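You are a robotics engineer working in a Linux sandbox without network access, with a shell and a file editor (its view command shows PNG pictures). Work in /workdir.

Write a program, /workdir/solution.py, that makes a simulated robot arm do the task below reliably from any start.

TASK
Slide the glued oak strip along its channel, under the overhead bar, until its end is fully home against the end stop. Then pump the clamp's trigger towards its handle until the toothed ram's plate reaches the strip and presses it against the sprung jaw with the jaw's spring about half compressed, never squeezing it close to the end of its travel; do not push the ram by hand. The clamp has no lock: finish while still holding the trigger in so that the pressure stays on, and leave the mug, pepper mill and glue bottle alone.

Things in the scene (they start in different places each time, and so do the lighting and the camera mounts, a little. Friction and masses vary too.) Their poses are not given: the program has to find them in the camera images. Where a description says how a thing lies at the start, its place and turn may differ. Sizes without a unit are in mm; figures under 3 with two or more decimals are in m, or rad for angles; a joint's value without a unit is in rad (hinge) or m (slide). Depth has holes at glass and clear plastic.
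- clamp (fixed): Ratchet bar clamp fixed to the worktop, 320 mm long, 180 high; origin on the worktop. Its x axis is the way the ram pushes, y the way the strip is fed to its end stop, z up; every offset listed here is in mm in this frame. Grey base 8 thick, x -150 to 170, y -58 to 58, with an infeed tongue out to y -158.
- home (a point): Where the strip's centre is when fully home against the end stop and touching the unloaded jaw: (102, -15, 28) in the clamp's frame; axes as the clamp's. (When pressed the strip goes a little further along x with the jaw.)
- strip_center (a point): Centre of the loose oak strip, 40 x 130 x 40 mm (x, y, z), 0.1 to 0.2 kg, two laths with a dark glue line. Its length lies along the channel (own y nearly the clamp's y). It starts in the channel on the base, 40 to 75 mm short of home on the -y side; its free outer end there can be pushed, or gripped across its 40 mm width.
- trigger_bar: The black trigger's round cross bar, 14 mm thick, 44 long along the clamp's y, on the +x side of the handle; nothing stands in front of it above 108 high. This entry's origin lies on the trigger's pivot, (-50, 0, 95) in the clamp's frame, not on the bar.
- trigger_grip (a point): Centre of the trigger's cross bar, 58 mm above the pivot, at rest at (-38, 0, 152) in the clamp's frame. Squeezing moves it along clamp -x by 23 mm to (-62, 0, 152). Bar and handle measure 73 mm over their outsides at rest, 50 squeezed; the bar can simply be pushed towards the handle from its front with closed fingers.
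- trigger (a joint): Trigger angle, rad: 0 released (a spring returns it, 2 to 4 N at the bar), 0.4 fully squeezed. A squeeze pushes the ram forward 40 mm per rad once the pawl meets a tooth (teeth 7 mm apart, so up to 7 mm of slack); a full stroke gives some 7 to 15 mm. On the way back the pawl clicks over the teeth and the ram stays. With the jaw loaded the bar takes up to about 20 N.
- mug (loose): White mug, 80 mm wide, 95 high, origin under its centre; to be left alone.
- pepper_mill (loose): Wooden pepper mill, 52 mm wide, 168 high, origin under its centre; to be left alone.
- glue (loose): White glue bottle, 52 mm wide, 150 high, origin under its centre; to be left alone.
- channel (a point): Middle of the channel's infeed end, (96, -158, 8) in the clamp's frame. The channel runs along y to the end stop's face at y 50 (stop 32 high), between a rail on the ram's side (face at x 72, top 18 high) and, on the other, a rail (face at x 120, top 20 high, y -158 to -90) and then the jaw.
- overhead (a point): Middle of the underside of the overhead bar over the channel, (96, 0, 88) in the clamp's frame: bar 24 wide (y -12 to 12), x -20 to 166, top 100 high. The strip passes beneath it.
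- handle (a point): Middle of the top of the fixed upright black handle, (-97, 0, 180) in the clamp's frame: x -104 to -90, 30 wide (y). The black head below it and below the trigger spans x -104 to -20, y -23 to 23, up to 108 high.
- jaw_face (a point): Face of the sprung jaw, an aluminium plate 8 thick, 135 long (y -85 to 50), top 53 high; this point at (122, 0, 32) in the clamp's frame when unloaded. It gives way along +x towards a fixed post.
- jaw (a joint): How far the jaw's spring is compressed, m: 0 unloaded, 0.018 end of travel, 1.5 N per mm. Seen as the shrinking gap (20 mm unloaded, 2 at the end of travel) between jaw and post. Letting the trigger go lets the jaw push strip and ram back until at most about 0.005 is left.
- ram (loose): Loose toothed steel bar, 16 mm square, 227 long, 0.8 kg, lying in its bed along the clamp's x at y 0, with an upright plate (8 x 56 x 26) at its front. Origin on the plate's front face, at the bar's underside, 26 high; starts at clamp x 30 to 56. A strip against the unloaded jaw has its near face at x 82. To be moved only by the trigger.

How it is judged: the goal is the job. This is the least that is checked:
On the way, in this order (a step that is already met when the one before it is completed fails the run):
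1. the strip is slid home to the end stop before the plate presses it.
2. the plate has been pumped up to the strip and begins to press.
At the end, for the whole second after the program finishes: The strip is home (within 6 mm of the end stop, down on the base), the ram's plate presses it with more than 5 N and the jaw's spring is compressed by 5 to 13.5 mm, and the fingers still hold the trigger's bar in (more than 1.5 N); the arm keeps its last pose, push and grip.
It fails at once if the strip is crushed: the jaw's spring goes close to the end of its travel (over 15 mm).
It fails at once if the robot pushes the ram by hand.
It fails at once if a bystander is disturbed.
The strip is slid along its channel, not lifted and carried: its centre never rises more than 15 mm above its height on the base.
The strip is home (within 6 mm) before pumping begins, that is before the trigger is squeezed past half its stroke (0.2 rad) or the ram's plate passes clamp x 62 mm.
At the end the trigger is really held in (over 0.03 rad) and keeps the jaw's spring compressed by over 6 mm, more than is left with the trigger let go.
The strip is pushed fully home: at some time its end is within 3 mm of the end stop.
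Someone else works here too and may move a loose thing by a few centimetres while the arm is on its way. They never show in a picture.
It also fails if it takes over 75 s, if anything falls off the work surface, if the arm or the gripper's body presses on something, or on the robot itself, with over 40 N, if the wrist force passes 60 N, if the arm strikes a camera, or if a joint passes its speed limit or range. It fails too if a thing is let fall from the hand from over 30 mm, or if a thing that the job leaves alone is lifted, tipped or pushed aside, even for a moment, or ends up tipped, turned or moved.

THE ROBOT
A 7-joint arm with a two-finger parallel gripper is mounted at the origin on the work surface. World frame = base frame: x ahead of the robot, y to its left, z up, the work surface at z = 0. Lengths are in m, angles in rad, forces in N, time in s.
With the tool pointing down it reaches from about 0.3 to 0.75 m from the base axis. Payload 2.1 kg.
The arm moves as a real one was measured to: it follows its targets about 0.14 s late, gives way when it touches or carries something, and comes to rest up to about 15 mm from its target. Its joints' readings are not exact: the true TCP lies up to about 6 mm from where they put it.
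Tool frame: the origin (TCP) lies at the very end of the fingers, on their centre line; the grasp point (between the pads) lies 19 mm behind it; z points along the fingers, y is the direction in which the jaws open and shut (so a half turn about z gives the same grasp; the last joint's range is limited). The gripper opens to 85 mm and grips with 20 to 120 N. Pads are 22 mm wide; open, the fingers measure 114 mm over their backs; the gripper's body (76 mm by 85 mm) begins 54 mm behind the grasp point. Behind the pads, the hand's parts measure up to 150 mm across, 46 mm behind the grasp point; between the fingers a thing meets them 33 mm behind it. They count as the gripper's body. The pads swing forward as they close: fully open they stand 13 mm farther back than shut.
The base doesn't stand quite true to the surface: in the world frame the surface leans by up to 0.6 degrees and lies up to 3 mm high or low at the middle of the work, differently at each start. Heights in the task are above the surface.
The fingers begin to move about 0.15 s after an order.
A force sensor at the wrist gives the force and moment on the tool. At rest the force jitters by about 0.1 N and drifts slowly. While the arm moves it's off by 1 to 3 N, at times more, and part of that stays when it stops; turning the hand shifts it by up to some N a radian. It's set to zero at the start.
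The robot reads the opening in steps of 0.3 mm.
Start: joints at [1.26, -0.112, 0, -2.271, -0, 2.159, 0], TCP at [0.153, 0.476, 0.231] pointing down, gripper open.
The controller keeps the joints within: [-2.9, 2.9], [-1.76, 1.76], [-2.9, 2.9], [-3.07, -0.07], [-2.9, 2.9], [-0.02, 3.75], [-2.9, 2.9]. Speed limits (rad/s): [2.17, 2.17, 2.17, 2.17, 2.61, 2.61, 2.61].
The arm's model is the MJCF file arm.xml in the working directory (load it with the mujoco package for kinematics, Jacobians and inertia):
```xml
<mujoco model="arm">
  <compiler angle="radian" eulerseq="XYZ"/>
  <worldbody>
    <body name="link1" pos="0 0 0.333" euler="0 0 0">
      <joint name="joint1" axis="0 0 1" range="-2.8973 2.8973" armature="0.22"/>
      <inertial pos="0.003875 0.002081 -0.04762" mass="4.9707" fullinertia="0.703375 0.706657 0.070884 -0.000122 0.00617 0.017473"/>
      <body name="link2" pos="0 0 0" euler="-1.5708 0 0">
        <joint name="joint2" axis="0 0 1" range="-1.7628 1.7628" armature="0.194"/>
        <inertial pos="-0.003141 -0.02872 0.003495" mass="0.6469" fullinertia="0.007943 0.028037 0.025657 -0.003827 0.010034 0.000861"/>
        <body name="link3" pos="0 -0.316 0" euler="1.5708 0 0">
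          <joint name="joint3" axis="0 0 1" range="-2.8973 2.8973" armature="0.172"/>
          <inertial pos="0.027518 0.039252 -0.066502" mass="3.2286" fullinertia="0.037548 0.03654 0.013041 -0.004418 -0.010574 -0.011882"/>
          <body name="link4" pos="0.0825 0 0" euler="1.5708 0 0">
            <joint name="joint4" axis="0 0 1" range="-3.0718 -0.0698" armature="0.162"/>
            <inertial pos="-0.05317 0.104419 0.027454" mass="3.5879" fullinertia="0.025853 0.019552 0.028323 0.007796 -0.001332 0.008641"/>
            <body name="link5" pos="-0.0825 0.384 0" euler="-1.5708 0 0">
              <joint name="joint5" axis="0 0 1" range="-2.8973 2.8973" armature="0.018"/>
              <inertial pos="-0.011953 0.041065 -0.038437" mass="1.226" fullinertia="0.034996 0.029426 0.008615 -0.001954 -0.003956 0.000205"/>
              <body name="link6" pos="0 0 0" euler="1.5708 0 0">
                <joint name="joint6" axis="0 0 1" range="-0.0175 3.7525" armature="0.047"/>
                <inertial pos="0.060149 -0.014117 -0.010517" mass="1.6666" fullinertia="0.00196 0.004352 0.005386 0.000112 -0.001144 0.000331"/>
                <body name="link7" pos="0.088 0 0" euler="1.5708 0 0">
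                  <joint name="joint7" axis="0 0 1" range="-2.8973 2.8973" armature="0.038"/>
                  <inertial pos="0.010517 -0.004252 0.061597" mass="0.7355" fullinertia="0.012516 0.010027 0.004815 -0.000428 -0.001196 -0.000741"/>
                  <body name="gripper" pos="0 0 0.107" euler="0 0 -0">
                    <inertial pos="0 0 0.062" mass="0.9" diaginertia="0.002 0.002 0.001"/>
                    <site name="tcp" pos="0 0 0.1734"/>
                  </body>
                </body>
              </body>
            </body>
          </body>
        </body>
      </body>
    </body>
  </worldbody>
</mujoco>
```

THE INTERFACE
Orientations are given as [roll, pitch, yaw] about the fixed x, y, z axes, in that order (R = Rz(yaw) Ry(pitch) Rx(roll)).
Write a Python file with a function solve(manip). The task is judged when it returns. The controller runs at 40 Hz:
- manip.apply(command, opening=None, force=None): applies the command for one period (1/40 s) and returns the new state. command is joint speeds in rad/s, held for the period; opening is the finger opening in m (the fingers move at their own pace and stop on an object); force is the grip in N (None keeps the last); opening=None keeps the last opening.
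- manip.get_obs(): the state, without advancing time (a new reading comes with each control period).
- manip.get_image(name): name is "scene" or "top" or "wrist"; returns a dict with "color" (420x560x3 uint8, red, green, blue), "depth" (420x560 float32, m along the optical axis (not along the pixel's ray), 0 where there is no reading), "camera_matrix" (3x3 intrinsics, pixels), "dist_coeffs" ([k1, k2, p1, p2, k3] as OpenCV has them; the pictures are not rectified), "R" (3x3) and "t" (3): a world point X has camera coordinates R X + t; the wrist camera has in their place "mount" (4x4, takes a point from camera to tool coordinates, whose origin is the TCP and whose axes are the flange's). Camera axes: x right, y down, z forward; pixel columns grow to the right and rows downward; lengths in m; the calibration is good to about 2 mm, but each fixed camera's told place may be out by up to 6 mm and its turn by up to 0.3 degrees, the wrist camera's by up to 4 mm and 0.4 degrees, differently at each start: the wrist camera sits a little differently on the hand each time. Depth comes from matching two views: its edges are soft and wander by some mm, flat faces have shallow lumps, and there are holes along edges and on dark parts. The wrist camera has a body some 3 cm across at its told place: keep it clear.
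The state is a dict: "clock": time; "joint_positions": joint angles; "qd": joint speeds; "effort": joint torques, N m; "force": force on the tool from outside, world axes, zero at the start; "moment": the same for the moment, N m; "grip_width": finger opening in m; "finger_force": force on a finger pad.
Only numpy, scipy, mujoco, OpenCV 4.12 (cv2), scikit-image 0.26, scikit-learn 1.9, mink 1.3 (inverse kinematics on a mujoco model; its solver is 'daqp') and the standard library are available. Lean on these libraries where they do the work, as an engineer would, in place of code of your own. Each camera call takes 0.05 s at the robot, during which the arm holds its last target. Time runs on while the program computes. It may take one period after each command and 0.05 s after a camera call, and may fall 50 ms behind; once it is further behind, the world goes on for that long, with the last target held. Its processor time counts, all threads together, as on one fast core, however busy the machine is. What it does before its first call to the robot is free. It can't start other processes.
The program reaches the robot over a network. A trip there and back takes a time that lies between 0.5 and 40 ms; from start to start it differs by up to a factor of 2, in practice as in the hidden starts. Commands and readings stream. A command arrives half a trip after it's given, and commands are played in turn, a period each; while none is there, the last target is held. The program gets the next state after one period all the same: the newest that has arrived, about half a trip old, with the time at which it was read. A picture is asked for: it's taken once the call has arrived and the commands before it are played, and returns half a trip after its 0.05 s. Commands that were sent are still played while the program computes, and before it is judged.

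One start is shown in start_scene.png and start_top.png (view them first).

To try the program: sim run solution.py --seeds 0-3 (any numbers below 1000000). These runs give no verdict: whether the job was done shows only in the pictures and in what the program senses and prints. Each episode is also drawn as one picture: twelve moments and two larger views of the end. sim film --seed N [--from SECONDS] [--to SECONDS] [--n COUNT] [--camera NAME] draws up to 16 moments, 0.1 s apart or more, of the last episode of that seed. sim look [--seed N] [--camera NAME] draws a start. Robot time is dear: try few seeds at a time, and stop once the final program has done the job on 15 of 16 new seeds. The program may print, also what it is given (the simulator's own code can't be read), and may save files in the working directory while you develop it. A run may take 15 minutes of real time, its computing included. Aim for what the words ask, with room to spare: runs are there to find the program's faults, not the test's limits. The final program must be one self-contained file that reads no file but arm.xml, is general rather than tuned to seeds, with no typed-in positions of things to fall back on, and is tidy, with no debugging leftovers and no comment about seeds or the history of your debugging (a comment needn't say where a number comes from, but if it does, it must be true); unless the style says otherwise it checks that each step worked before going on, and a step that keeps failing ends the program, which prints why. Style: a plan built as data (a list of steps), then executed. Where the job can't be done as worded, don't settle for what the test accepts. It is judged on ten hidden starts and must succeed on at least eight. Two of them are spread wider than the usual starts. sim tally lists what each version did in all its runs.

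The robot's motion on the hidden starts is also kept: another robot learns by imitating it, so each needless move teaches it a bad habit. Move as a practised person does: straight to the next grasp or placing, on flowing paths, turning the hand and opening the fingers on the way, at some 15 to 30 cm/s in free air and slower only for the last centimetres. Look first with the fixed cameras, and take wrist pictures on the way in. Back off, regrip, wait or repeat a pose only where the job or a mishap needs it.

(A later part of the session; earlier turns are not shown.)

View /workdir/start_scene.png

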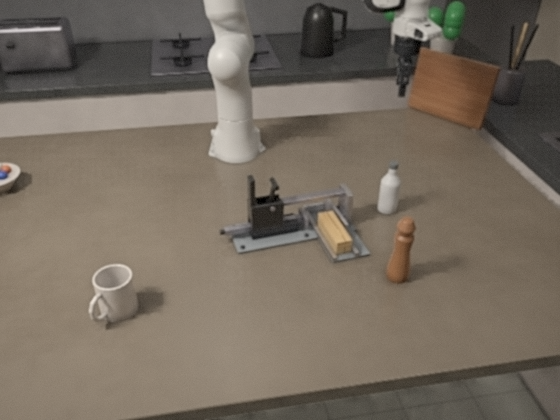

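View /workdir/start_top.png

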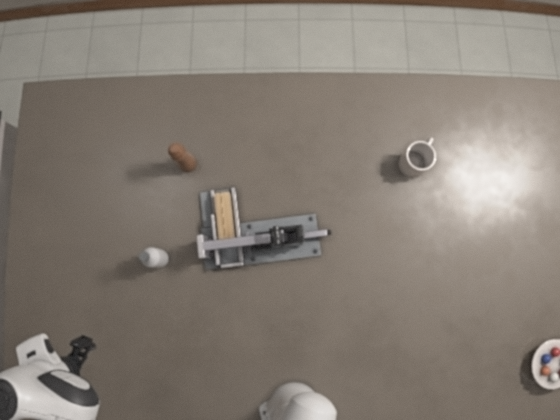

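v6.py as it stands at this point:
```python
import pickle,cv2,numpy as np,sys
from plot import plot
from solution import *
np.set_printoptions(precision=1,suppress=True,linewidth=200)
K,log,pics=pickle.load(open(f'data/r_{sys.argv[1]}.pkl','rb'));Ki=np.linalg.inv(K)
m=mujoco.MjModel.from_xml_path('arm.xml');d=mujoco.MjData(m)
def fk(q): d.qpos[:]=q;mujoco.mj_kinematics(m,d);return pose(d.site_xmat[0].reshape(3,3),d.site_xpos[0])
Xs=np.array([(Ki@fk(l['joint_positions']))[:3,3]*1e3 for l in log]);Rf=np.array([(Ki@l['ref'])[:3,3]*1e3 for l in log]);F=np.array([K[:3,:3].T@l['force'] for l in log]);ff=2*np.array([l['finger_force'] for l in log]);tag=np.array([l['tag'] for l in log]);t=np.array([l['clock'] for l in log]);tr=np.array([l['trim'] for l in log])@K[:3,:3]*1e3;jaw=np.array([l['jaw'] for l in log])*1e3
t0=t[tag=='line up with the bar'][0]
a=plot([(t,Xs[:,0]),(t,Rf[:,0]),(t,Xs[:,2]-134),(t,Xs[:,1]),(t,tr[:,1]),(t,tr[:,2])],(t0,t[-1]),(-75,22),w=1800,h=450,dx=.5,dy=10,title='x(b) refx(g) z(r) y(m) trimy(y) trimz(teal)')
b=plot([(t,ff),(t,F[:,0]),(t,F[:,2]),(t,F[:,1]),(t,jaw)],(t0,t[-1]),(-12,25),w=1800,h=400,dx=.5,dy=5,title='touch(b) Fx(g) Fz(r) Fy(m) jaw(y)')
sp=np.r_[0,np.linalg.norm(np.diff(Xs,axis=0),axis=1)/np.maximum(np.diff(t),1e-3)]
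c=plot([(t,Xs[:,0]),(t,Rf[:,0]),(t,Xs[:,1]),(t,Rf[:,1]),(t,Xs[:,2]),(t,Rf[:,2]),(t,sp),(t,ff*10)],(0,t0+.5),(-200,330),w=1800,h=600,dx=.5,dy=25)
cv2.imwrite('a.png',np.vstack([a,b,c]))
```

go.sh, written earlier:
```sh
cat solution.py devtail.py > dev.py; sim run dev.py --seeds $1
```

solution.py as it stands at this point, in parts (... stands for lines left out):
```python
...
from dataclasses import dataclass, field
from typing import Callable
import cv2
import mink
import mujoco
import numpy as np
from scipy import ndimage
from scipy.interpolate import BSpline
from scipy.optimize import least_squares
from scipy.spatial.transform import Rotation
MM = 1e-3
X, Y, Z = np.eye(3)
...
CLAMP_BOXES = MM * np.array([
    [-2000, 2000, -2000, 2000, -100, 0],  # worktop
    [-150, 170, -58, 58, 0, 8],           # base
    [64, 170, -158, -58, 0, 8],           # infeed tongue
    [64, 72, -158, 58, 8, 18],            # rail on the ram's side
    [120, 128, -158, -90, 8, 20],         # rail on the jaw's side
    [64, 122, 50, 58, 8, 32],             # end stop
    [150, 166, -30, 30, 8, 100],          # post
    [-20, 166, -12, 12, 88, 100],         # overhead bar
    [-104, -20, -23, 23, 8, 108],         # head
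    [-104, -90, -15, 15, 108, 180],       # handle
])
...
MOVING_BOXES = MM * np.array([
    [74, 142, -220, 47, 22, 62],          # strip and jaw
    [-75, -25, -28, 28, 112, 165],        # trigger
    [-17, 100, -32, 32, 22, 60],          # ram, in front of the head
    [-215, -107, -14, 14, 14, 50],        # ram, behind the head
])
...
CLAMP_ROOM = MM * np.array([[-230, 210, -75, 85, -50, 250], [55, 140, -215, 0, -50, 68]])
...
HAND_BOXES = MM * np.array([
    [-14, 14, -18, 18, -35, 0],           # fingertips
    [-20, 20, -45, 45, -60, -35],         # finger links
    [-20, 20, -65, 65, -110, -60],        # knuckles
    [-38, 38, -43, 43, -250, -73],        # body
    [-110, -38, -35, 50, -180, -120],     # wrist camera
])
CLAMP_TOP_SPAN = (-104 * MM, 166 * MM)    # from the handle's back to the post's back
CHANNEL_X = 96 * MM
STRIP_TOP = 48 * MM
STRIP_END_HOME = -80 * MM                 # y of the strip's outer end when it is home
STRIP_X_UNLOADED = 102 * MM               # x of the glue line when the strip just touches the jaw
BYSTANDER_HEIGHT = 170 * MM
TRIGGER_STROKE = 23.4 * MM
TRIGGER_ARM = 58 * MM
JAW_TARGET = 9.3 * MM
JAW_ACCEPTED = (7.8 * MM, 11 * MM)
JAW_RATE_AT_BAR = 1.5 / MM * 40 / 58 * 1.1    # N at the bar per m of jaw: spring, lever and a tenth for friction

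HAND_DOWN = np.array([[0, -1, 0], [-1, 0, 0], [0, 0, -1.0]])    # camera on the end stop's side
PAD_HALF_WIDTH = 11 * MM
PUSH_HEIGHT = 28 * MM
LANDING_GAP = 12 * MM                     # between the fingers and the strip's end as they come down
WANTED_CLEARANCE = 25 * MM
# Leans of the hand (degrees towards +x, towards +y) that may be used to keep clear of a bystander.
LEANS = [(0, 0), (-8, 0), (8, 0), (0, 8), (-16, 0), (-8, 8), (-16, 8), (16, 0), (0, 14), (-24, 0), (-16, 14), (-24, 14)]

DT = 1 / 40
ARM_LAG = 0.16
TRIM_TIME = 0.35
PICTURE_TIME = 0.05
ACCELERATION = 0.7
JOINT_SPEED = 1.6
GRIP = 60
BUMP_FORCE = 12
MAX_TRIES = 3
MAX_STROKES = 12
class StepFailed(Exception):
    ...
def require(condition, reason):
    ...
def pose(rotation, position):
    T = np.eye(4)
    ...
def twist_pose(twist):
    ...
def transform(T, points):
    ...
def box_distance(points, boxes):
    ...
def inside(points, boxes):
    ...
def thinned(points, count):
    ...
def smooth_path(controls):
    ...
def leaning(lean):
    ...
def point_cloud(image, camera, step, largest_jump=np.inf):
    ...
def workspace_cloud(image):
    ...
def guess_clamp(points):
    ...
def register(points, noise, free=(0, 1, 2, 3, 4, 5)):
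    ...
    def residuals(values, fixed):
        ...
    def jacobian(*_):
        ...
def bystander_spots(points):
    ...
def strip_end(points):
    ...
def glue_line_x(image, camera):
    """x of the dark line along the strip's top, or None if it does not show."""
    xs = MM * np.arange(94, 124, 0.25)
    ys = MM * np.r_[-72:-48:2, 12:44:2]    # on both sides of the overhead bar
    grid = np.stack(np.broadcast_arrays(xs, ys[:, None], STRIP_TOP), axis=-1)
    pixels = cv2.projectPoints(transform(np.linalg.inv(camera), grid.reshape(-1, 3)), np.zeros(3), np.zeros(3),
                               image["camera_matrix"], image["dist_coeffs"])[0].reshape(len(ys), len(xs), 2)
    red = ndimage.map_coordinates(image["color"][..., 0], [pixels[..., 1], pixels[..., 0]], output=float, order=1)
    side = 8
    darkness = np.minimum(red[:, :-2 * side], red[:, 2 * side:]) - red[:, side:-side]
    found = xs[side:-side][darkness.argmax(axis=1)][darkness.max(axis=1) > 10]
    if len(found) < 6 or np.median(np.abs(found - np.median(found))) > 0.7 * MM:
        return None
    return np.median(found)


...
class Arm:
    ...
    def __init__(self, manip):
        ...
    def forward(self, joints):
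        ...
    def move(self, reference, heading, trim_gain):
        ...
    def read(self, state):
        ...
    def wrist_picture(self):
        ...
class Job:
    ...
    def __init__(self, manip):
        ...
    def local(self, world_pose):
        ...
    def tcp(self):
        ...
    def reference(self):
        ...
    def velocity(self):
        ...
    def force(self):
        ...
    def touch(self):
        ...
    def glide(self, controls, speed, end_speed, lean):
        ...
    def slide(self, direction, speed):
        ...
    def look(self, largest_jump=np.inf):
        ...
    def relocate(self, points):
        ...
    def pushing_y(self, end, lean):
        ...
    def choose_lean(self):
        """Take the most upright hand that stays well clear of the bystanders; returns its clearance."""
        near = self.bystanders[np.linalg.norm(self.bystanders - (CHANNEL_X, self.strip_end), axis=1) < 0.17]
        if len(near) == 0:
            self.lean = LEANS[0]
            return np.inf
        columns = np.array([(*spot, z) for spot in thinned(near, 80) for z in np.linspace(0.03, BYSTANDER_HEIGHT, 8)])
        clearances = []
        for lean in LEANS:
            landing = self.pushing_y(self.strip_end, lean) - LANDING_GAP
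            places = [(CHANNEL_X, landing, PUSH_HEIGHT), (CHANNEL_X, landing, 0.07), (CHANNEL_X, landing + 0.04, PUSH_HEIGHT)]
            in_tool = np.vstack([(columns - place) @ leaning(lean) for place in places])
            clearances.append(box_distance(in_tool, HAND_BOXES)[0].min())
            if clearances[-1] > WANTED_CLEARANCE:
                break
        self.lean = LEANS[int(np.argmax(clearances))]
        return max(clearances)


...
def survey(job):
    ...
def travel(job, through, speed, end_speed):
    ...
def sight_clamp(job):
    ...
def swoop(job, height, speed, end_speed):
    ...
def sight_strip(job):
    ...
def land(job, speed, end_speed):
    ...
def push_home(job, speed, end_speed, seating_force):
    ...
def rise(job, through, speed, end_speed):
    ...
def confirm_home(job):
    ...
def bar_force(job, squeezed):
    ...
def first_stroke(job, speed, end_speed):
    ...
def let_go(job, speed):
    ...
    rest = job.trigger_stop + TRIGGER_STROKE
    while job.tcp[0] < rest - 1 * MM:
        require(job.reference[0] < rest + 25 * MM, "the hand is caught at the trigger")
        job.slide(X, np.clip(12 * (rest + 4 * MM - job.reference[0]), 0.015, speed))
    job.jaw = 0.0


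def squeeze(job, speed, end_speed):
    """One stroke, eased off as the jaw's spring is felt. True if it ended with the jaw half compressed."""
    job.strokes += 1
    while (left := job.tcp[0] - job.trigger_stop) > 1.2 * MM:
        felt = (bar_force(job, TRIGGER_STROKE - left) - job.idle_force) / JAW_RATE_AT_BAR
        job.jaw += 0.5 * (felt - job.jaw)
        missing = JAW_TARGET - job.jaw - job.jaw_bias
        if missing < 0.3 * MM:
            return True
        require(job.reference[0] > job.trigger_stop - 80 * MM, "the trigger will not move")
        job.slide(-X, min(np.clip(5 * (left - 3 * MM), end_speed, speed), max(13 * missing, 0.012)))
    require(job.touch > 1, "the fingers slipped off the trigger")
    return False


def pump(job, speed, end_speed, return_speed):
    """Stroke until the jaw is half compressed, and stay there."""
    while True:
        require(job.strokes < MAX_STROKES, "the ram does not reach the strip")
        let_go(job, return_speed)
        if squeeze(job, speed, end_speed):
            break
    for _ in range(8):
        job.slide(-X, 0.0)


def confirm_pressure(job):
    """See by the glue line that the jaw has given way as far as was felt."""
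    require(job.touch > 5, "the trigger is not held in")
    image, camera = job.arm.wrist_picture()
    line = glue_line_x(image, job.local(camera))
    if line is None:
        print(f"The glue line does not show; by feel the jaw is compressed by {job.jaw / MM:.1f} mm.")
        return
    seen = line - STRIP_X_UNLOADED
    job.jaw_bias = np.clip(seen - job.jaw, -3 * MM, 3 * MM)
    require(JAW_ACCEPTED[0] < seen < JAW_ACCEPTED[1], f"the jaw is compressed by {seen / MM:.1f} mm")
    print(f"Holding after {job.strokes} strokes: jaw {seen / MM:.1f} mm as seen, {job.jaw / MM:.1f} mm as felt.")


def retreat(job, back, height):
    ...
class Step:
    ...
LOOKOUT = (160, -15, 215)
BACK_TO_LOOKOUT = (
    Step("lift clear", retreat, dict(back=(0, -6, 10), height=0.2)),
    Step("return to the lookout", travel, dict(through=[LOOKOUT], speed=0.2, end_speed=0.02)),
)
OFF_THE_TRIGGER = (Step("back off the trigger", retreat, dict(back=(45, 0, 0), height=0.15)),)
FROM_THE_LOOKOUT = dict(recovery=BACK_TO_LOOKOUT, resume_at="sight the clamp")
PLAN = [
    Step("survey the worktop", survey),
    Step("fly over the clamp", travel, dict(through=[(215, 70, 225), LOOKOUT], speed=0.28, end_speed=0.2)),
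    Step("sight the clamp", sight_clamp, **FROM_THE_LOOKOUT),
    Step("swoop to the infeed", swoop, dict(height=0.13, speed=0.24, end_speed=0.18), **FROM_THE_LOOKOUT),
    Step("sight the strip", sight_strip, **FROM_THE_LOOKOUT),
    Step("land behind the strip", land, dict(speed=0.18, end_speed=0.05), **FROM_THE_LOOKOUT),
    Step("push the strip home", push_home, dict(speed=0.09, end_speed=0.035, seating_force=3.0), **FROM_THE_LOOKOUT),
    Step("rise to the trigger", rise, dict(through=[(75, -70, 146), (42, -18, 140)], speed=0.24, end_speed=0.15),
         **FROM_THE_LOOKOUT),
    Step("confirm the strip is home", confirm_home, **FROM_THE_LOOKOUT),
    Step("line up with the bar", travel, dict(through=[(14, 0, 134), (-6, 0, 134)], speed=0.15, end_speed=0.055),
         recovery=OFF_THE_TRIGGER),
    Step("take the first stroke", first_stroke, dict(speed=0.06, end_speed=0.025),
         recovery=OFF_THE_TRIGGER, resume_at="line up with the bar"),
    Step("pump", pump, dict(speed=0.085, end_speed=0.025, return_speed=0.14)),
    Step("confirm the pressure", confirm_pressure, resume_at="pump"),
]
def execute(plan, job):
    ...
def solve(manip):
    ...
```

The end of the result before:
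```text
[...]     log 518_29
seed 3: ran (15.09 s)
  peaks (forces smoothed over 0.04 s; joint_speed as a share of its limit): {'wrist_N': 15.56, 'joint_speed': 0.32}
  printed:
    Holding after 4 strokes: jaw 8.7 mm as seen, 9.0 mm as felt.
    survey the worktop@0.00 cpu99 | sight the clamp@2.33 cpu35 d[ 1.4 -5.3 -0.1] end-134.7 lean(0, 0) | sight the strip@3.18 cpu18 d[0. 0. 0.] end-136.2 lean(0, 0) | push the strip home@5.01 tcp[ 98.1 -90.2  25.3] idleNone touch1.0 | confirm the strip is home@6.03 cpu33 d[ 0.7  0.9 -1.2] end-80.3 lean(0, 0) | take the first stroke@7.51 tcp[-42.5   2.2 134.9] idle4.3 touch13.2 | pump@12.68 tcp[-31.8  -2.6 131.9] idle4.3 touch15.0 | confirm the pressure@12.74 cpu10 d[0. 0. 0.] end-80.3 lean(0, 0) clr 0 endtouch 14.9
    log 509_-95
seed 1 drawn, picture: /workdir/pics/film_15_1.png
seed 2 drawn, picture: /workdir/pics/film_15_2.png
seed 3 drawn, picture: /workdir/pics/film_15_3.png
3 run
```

```bash
cd /workdir; python v6.py 518_29; sim film --seed 1 --from 2.2 --to 5.6 --n 12 --camera top;  sim film --seed 1 --from 2.2 --to 5.6 --n 12 --camera scene
```

View /workdir/a.png

View /workdir/pics/film_15_1.png

```text
picture: /workdir/pics/part_0_1.png
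picture: /workdir/pics/part_1_1.png
```

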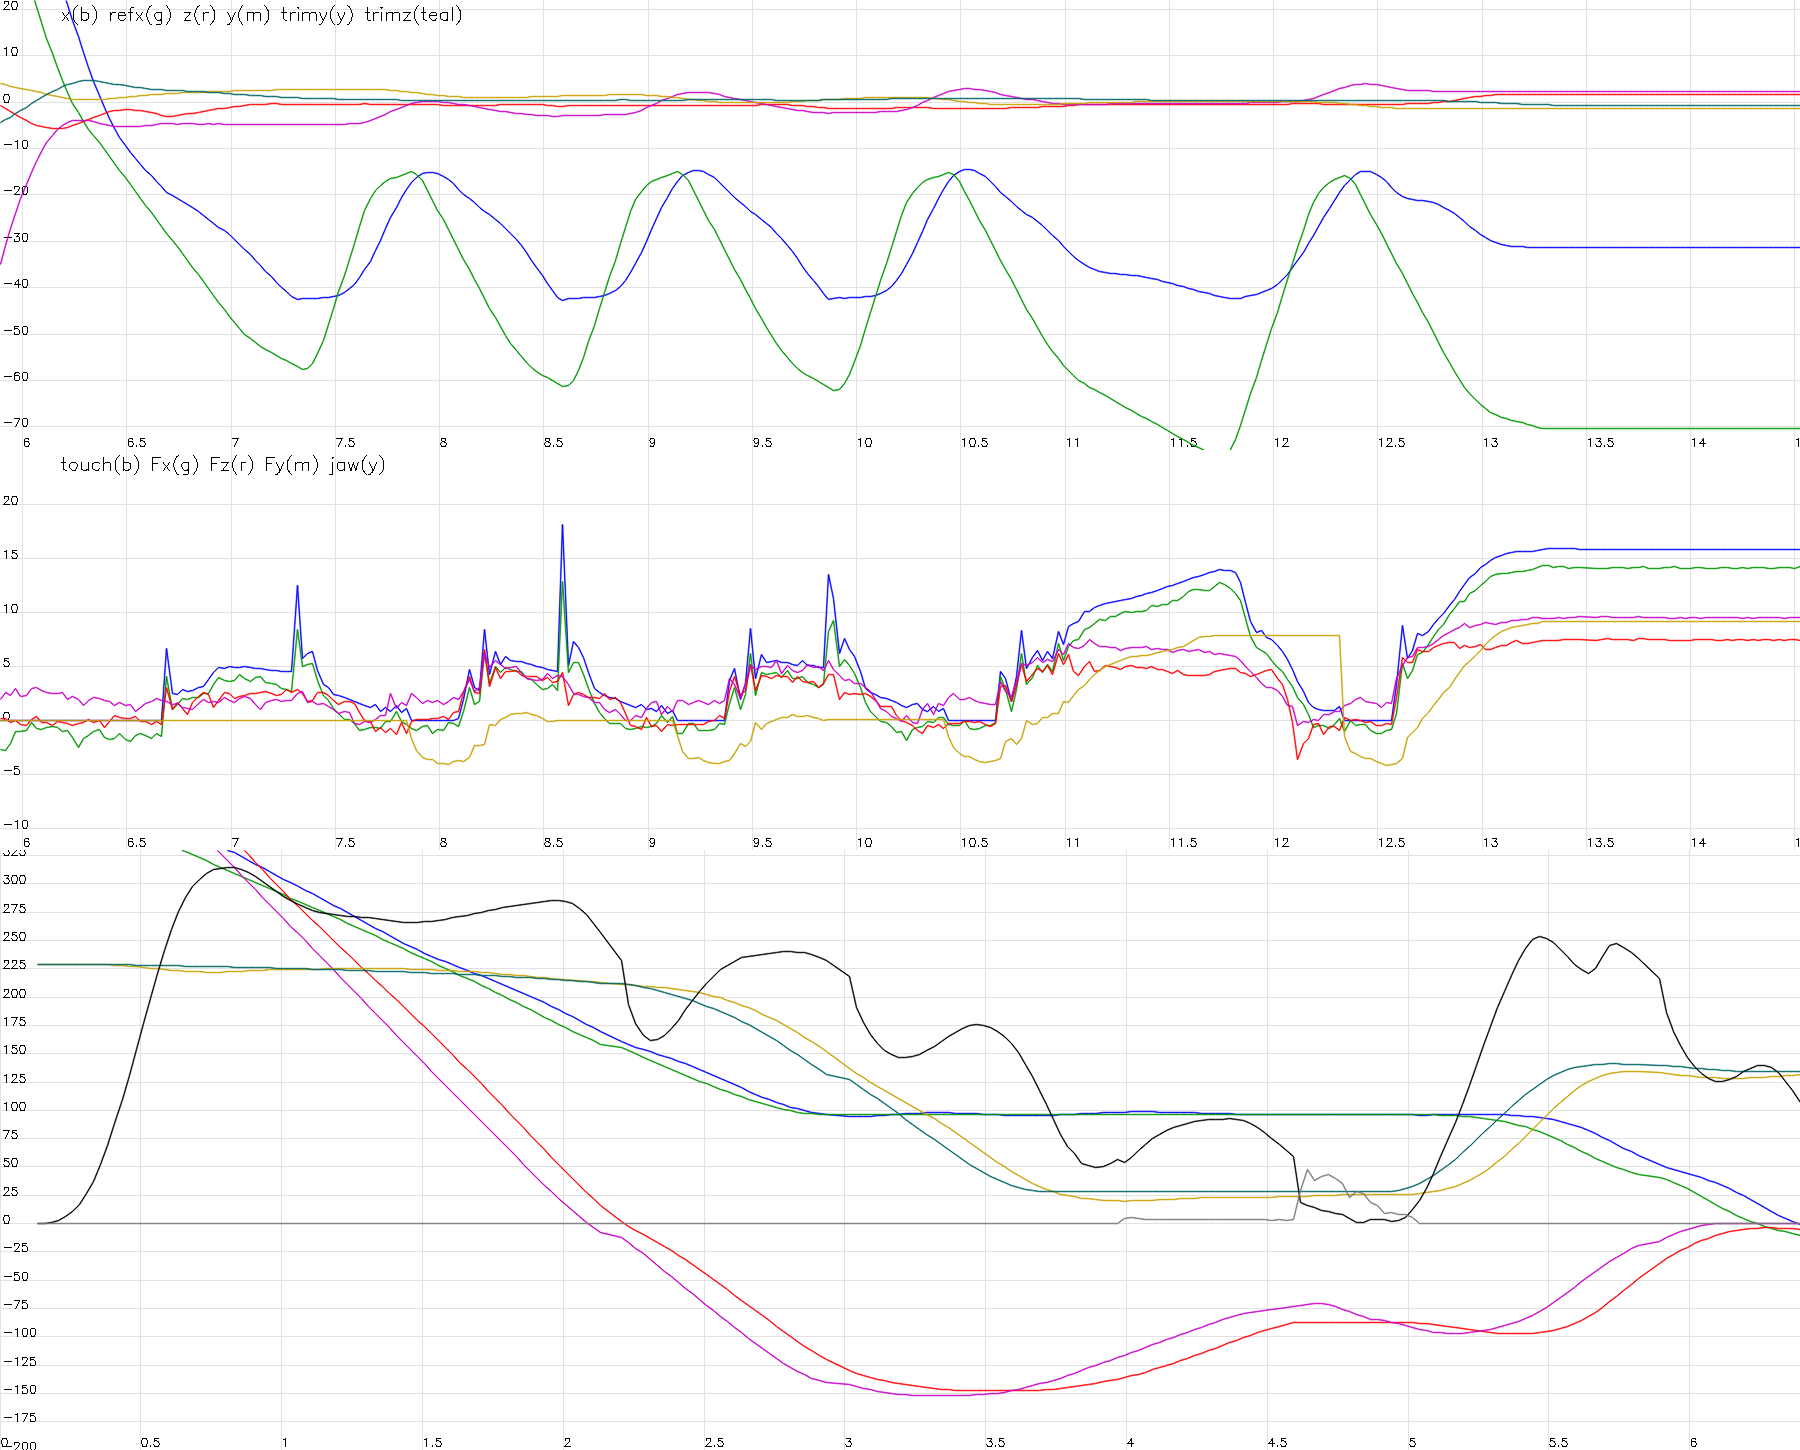

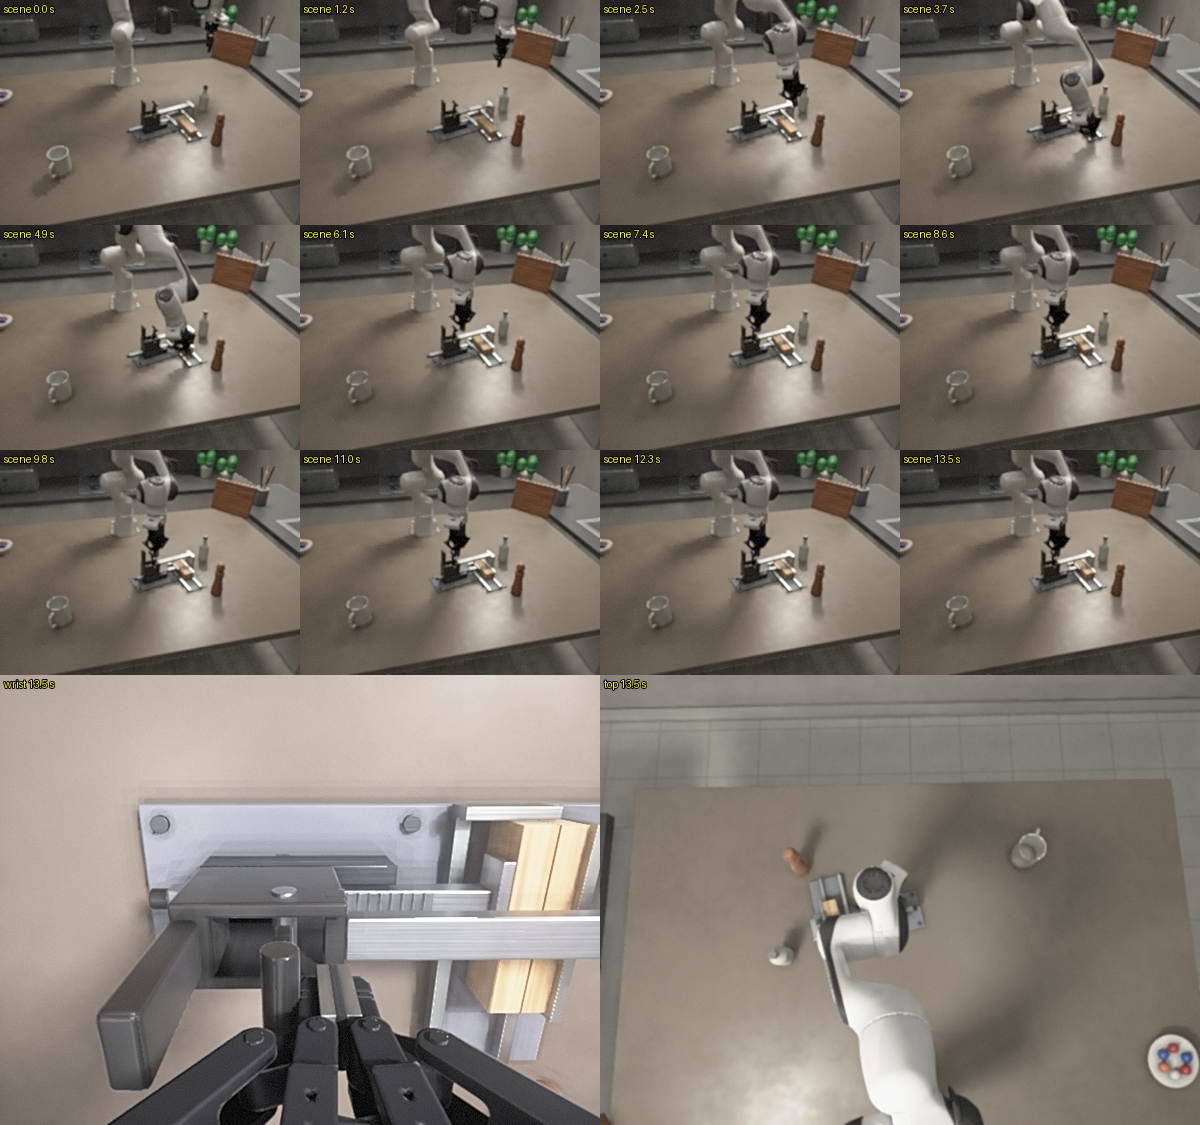

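```bash
cd /workdir; python - <<'E'
s=open('solution.py').read()
def rep(a,b):
    global s
    assert s.count(a)==1,a
    s=s.replace(a,b)
rep("PUSH_HEIGHT = 28","PUSH_HEIGHT = 31")
rep("JAW_ACCEPTED = (7.8 * MM, 11 * MM)","JAW_ACCEPTED = (7.5 * MM, 11 * MM)")
rep("np.arange(94, 124, 0.25)","np.arange(89, 124, 0.25)")
a=s.index('def squeeze');b=s.index('def pump')
s=s[:a]+'''def squeeze(job, speed, end_speed):
    """One stroke, eased off as the jaw's spring is felt. True if it ended with the jaw half compressed."""
    job.strokes += 1
    plausible = np.inf
    while (left := job.tcp[0] - job.trigger_stop) > 1.8 * MM:
        felt = (bar_force(job, TRIGGER_STROKE - left) - job.idle_force) / JAW_RATE_AT_BAR
        if left > 4 * MM:
            plausible = job.jaw + 4.5 * MM
        elif felt > plausible:            # too sudden for the spring: this is the trigger's own stop
            return False
        job.jaw += 0.5 * (felt - job.jaw)
        missing = JAW_TARGET - job.jaw - job.jaw_bias
        if missing < 0.3 * MM:
            return True
        require(job.reference[0] > job.trigger_stop - 80 * MM, "the trigger will not move")
        job.slide(-X, min(np.clip(5 * (left - 3 * MM), end_speed, speed), max(13 * missing, 0.012)))
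    require(job.touch > 1, "the fingers slipped off the trigger")
    return job.jaw + job.jaw_bias > JAW_TARGET - 1 * MM


'''+s[b:]
rep('''    job.jaw_bias = np.clip(seen - job.jaw, -3 * MM, 3 * MM)
''','''    if abs(seen - job.jaw) < 3.5 * MM:
        job.jaw_bias = seen - job.jaw
''')
rep('''            places = [(CHANNEL_X, landing, PUSH_HEIGHT), (CHANNEL_X, landing, 0.07), (CHANNEL_X, landing + 0.04, PUSH_HEIGHT)]
''','''            places = [(CHANNEL_X, y, PUSH_HEIGHT) for y in np.linspace(landing, self.pushing_y(STRIP_END_HOME, lean), 3)]
            places.append((CHANNEL_X, landing, PUSH_HEIGHT + 40 * MM))
''')
open('solution.py','w').write(s)
E
rm data/r_*; sh go.sh 100-107 | grep -v drawn
```

```text
seed 100: ran (14.12 s)
  peaks (forces smoothed over 0.04 s; joint_speed as a share of its limit): {'wrist_N': 19.23, 'joint_speed': 0.35}
  printed:
    Holding after 4 strokes: jaw 9.7 mm as seen, 9.1 mm as felt.
    survey the worktop@0.00 cpu96 | sight the clamp@2.03 cpu30 d[ 7.6 -4.3  1.4] end-134.8 lean(0, 0) | sight the strip@2.86 cpu10 d[ 0. -0.  0.] end-133.2 lean(0, 0) | push the strip home@4.68 tcp[ 96.8 -88.5  28.1] idleNone touch1.9 | confirm the strip is home@5.72 cpu24 d[-1.9  1.3 -0.4] end-79.8 lean(0, 0) | take the first stroke@7.14 tcp[-40.5  -4.2 133.5] idle4.9 touch15.5 | pump@11.72 tcp[-28.9   2.2 136.3] idle4.9 touch15.5 | confirm the pressure@11.77 cpu9 d[0. 0. 0.] end-79.8 lean(0, 0) clr 0 endtouch 15.5
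    log 455_26
seed 101: ran (12.42 s)
  peaks (forces smoothed over 0.04 s; joint_speed as a share of its limit): {'wrist_N': 15.58, 'joint_speed': 0.32}
  printed:
    Holding after 3 strokes: jaw 8.2 mm as seen, 9.1 mm as felt.
    survey the worktop@0.00 cpu76 | sight the clamp@2.18 cpu33 d[  2.4 -10.5   4.2] end-119.7 lean(0, 0) | sight the strip@2.99 cpu13 d[ 0.  0. -0.] end-118.6 lean(0, 0) | push the strip home@4.64 tcp[ 98.2 -88.2  28.7] idleNone touch1.0 | confirm the strip is home@5.67 cpu30 d[-0.6  0.7 -1. ] end-76.5 lean(0, 0) | take the first stroke@7.12 tcp[-42.2   0.6 133.6] idle5.1 touch14.6 | pump@10.02 tcp[-30.3  -1.5 133.4] idle5.1 touch15.2 | confirm the pressure@10.07 cpu7 d[ 0.  0. -0.] end-76.5 lean(0, 0) clr 0 endtouch 15.2
    log 511_-42
seed 102: ran (12.3 s, 0.05 s of it while the program computed)
  peaks (forces smoothed over 0.04 s; joint_speed as a share of its limit): {'wrist_N': 17.05, 'joint_speed': 0.34}
  printed:
    Holding after 3 strokes: jaw 10.0 mm as seen, 9.0 mm as felt.
    survey the worktop@0.00 cpu97 | sight the clamp@2.11 cpu36 d[-1.4 -7.  -2.9] end-132.9 lean(0, 0) | sight the strip@2.93 cpu15 d[0. 0. 0.] end-135.8 lean(0, 0) | push the strip home@4.73 tcp[ 94.9 -91.8  28.6] idleNone touch1.1 | confirm the strip is home@5.77 cpu21 d[0.4 0.6 0.1] end-81.1 lean(0, 0) | take the first stroke@7.14 tcp[-41.4  -4.5 133.7] idle5.3 touch16.3 | pump@9.89 tcp[-30.8  -1.9 134.6] idle5.3 touch15.1 | confirm the pressure@9.94 cpu10 d[0. 0. 0.] end-81.1 lean(0, 0) clr 0 endtouch 15.1
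    log 462_-3
seed 103: ran (15.1 s)
  peaks (forces smoothed over 0.04 s; joint_speed as a share of its limit): {'wrist_N': 15.33, 'joint_speed': 0.34}
  printed:
    Holding after 4 strokes: jaw 10.7 mm as seen, 9.1 mm as felt.
    survey the worktop@0.00 cpu93 | sight the clamp@2.33 cpu32 d[-1.4 -6.5  1.6] end-146.4 lean(0, 0) | sight the strip@3.21 cpu18 d[-0.  0.  0.] end-146.5 lean(0, 0) | push the strip home@5.23 tcp[ 97.2 -86.9  28.1] idleNone touch1.0 | confirm the strip is home@6.28 cpu28 d[ 0.9  3.6 -0.5] end-79.4 lean(0, 0) | take the first stroke@7.72 tcp[-43.5   2.4 138.5] idle4.4 touch16.0 | pump@12.68 tcp[-33.   -3.2 131.5] idle4.4 touch15.0 | confirm the pressure@12.73 cpu9 d[0. 0. 0.] end-79.4 lean(0, 0) clr 0 endtouch 14.9
    log 498_-104
seed 104: ran (14.05 s)
  peaks (forces smoothed over 0.04 s; joint_speed as a share of its limit): {'wrist_N': 17.28, 'joint_speed': 0.34}
  printed:
    Holding after 4 strokes: jaw 9.2 mm as seen, 9.2 mm as felt.
    survey the worktop@0.00 cpu56 | sight the clamp@2.23 cpu22 d[-0.7 -7.1  7.4] end-124.8 lean(0, 0) | sight the strip@3.04 cpu19 d[ 0. -0.  0.] end-125.0 lean(0, 0) | push the strip home@4.77 tcp[ 95.4 -88.9  28.7] idleNone touch1.4 | confirm the strip is home@5.79 cpu22 d[-1.  -0.1  0.1] end-77.7 lean(0, 0) | take the first stroke@7.17 tcp[-40.9  -4.5 133.8] idle4.5 touch15.9 | pump@11.64 tcp[-29.5  -0.9 135.7] idle4.5 touch14.7 | confirm the pressure@11.70 cpu9 d[-0. -0.  0.] end-77.7 lean(0, 0) clr 0 endtouch 14.7
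    log 481_-47
seed 105: ran (13.65 s)
  peaks (forces smoothed over 0.04 s; joint_speed as a share of its limit): {'wrist_N': 18.45, 'joint_speed': 0.35}
  printed:
    Holding after 4 strokes: jaw 9.0 mm as seen, 9.1 mm as felt.
    survey the worktop@0.00 cpu59 | sight the clamp@1.78 cpu20 d[ 0.1 -5.7  2.5] end-147.5 lean(0, 0) | sight the strip@2.64 cpu16 d[0. 0. 0.] end-145.0 lean(0, 0) | push the strip home@4.57 tcp[ 96.6 -90.9  28.6] idleNone touch1.5 | confirm the strip is home@5.59 cpu18 d[-0.2  0.4 -0.6] end-80.8 lean(0, 0) | take the first stroke@7.12 tcp[-45.2  -4.  132.7] idle4.4 touch13.7 | pump@11.24 tcp[-33.7  -0.  136.1] idle4.4 touch15.5 | confirm the pressure@11.29 cpu8 d[-0. -0.  0.] end-80.8 lean(0, 0) clr 0 endtouch 15.5
    log 459_95
seed 106: ran (16.27 s)
  peaks (forces smoothed over 0.04 s; joint_speed as a share of its limit): {'wrist_N': 16.33, 'joint_speed': 0.35}
  printed:
    Holding after 5 strokes: jaw 10.4 mm as seen, 9.0 mm as felt.
    survey the worktop@0.00 cpu70 | sight the clamp@2.28 cpu21 d[ 0.8 -5.7  1.5] end-145.5 lean(0, 0) | sight the strip@3.16 cpu15 d[0. 0. 0.] end-145.5 lean(0, 0) | push the strip home@5.03 tcp[ 98.  -90.9  28.6] idleNone touch0.5 | confirm the strip is home@6.07 cpu21 d[ 1.1  2.2 -1.1] end-77.2 lean(0, 0) | take the first stroke@7.57 tcp[-42.    2.4 135.7] idle5.0 touch12.9 | pump@13.87 tcp[-31.8  -2.2 131.7] idle5.0 touch15.7 | confirm the pressure@13.92 cpu9 d[-0. -0. -0.] end-77.2 lean(0, 0) clr 0 endtouch 15.6
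    log 430_-122
seed 107: ran (16.75 s)
  peaks (forces smoothed over 0.04 s; joint_speed as a share of its limit): {'wrist_N': 16.9, 'joint_speed': 0.34}
  printed:
    Holding after 5 strokes: jaw 9.2 mm as seen, 9.1 mm as felt.
    survey the worktop@0.00 cpu107 | sight the clamp@2.41 cpu20 d[ 5.8 -0.4  4.6] end-147.4 lean(0, 0) | sight the strip@3.27 cpu12 d[0. 0. 0.] end-150.7 lean(0, 0) | push the strip home@5.32 tcp[ 98.6 -91.   28.6] idleNone touch1.7 | confirm the strip is home@6.34 cpu20 d[-0.2  0.5 -1.2] end-78.3 lean(0, 0) | take the first stroke@7.84 tcp[-42.9   2.4 138.2] idle5.4 touch18.2 | pump@14.34 tcp[-33.   -3.  131.3] idle5.4 touch16.7 | confirm the pressure@14.39 cpu9 d[0. 0. 0.] end-78.3 lean(0, 0) clr 0 endtouch 16.5
    log 515_-119
8 run
```

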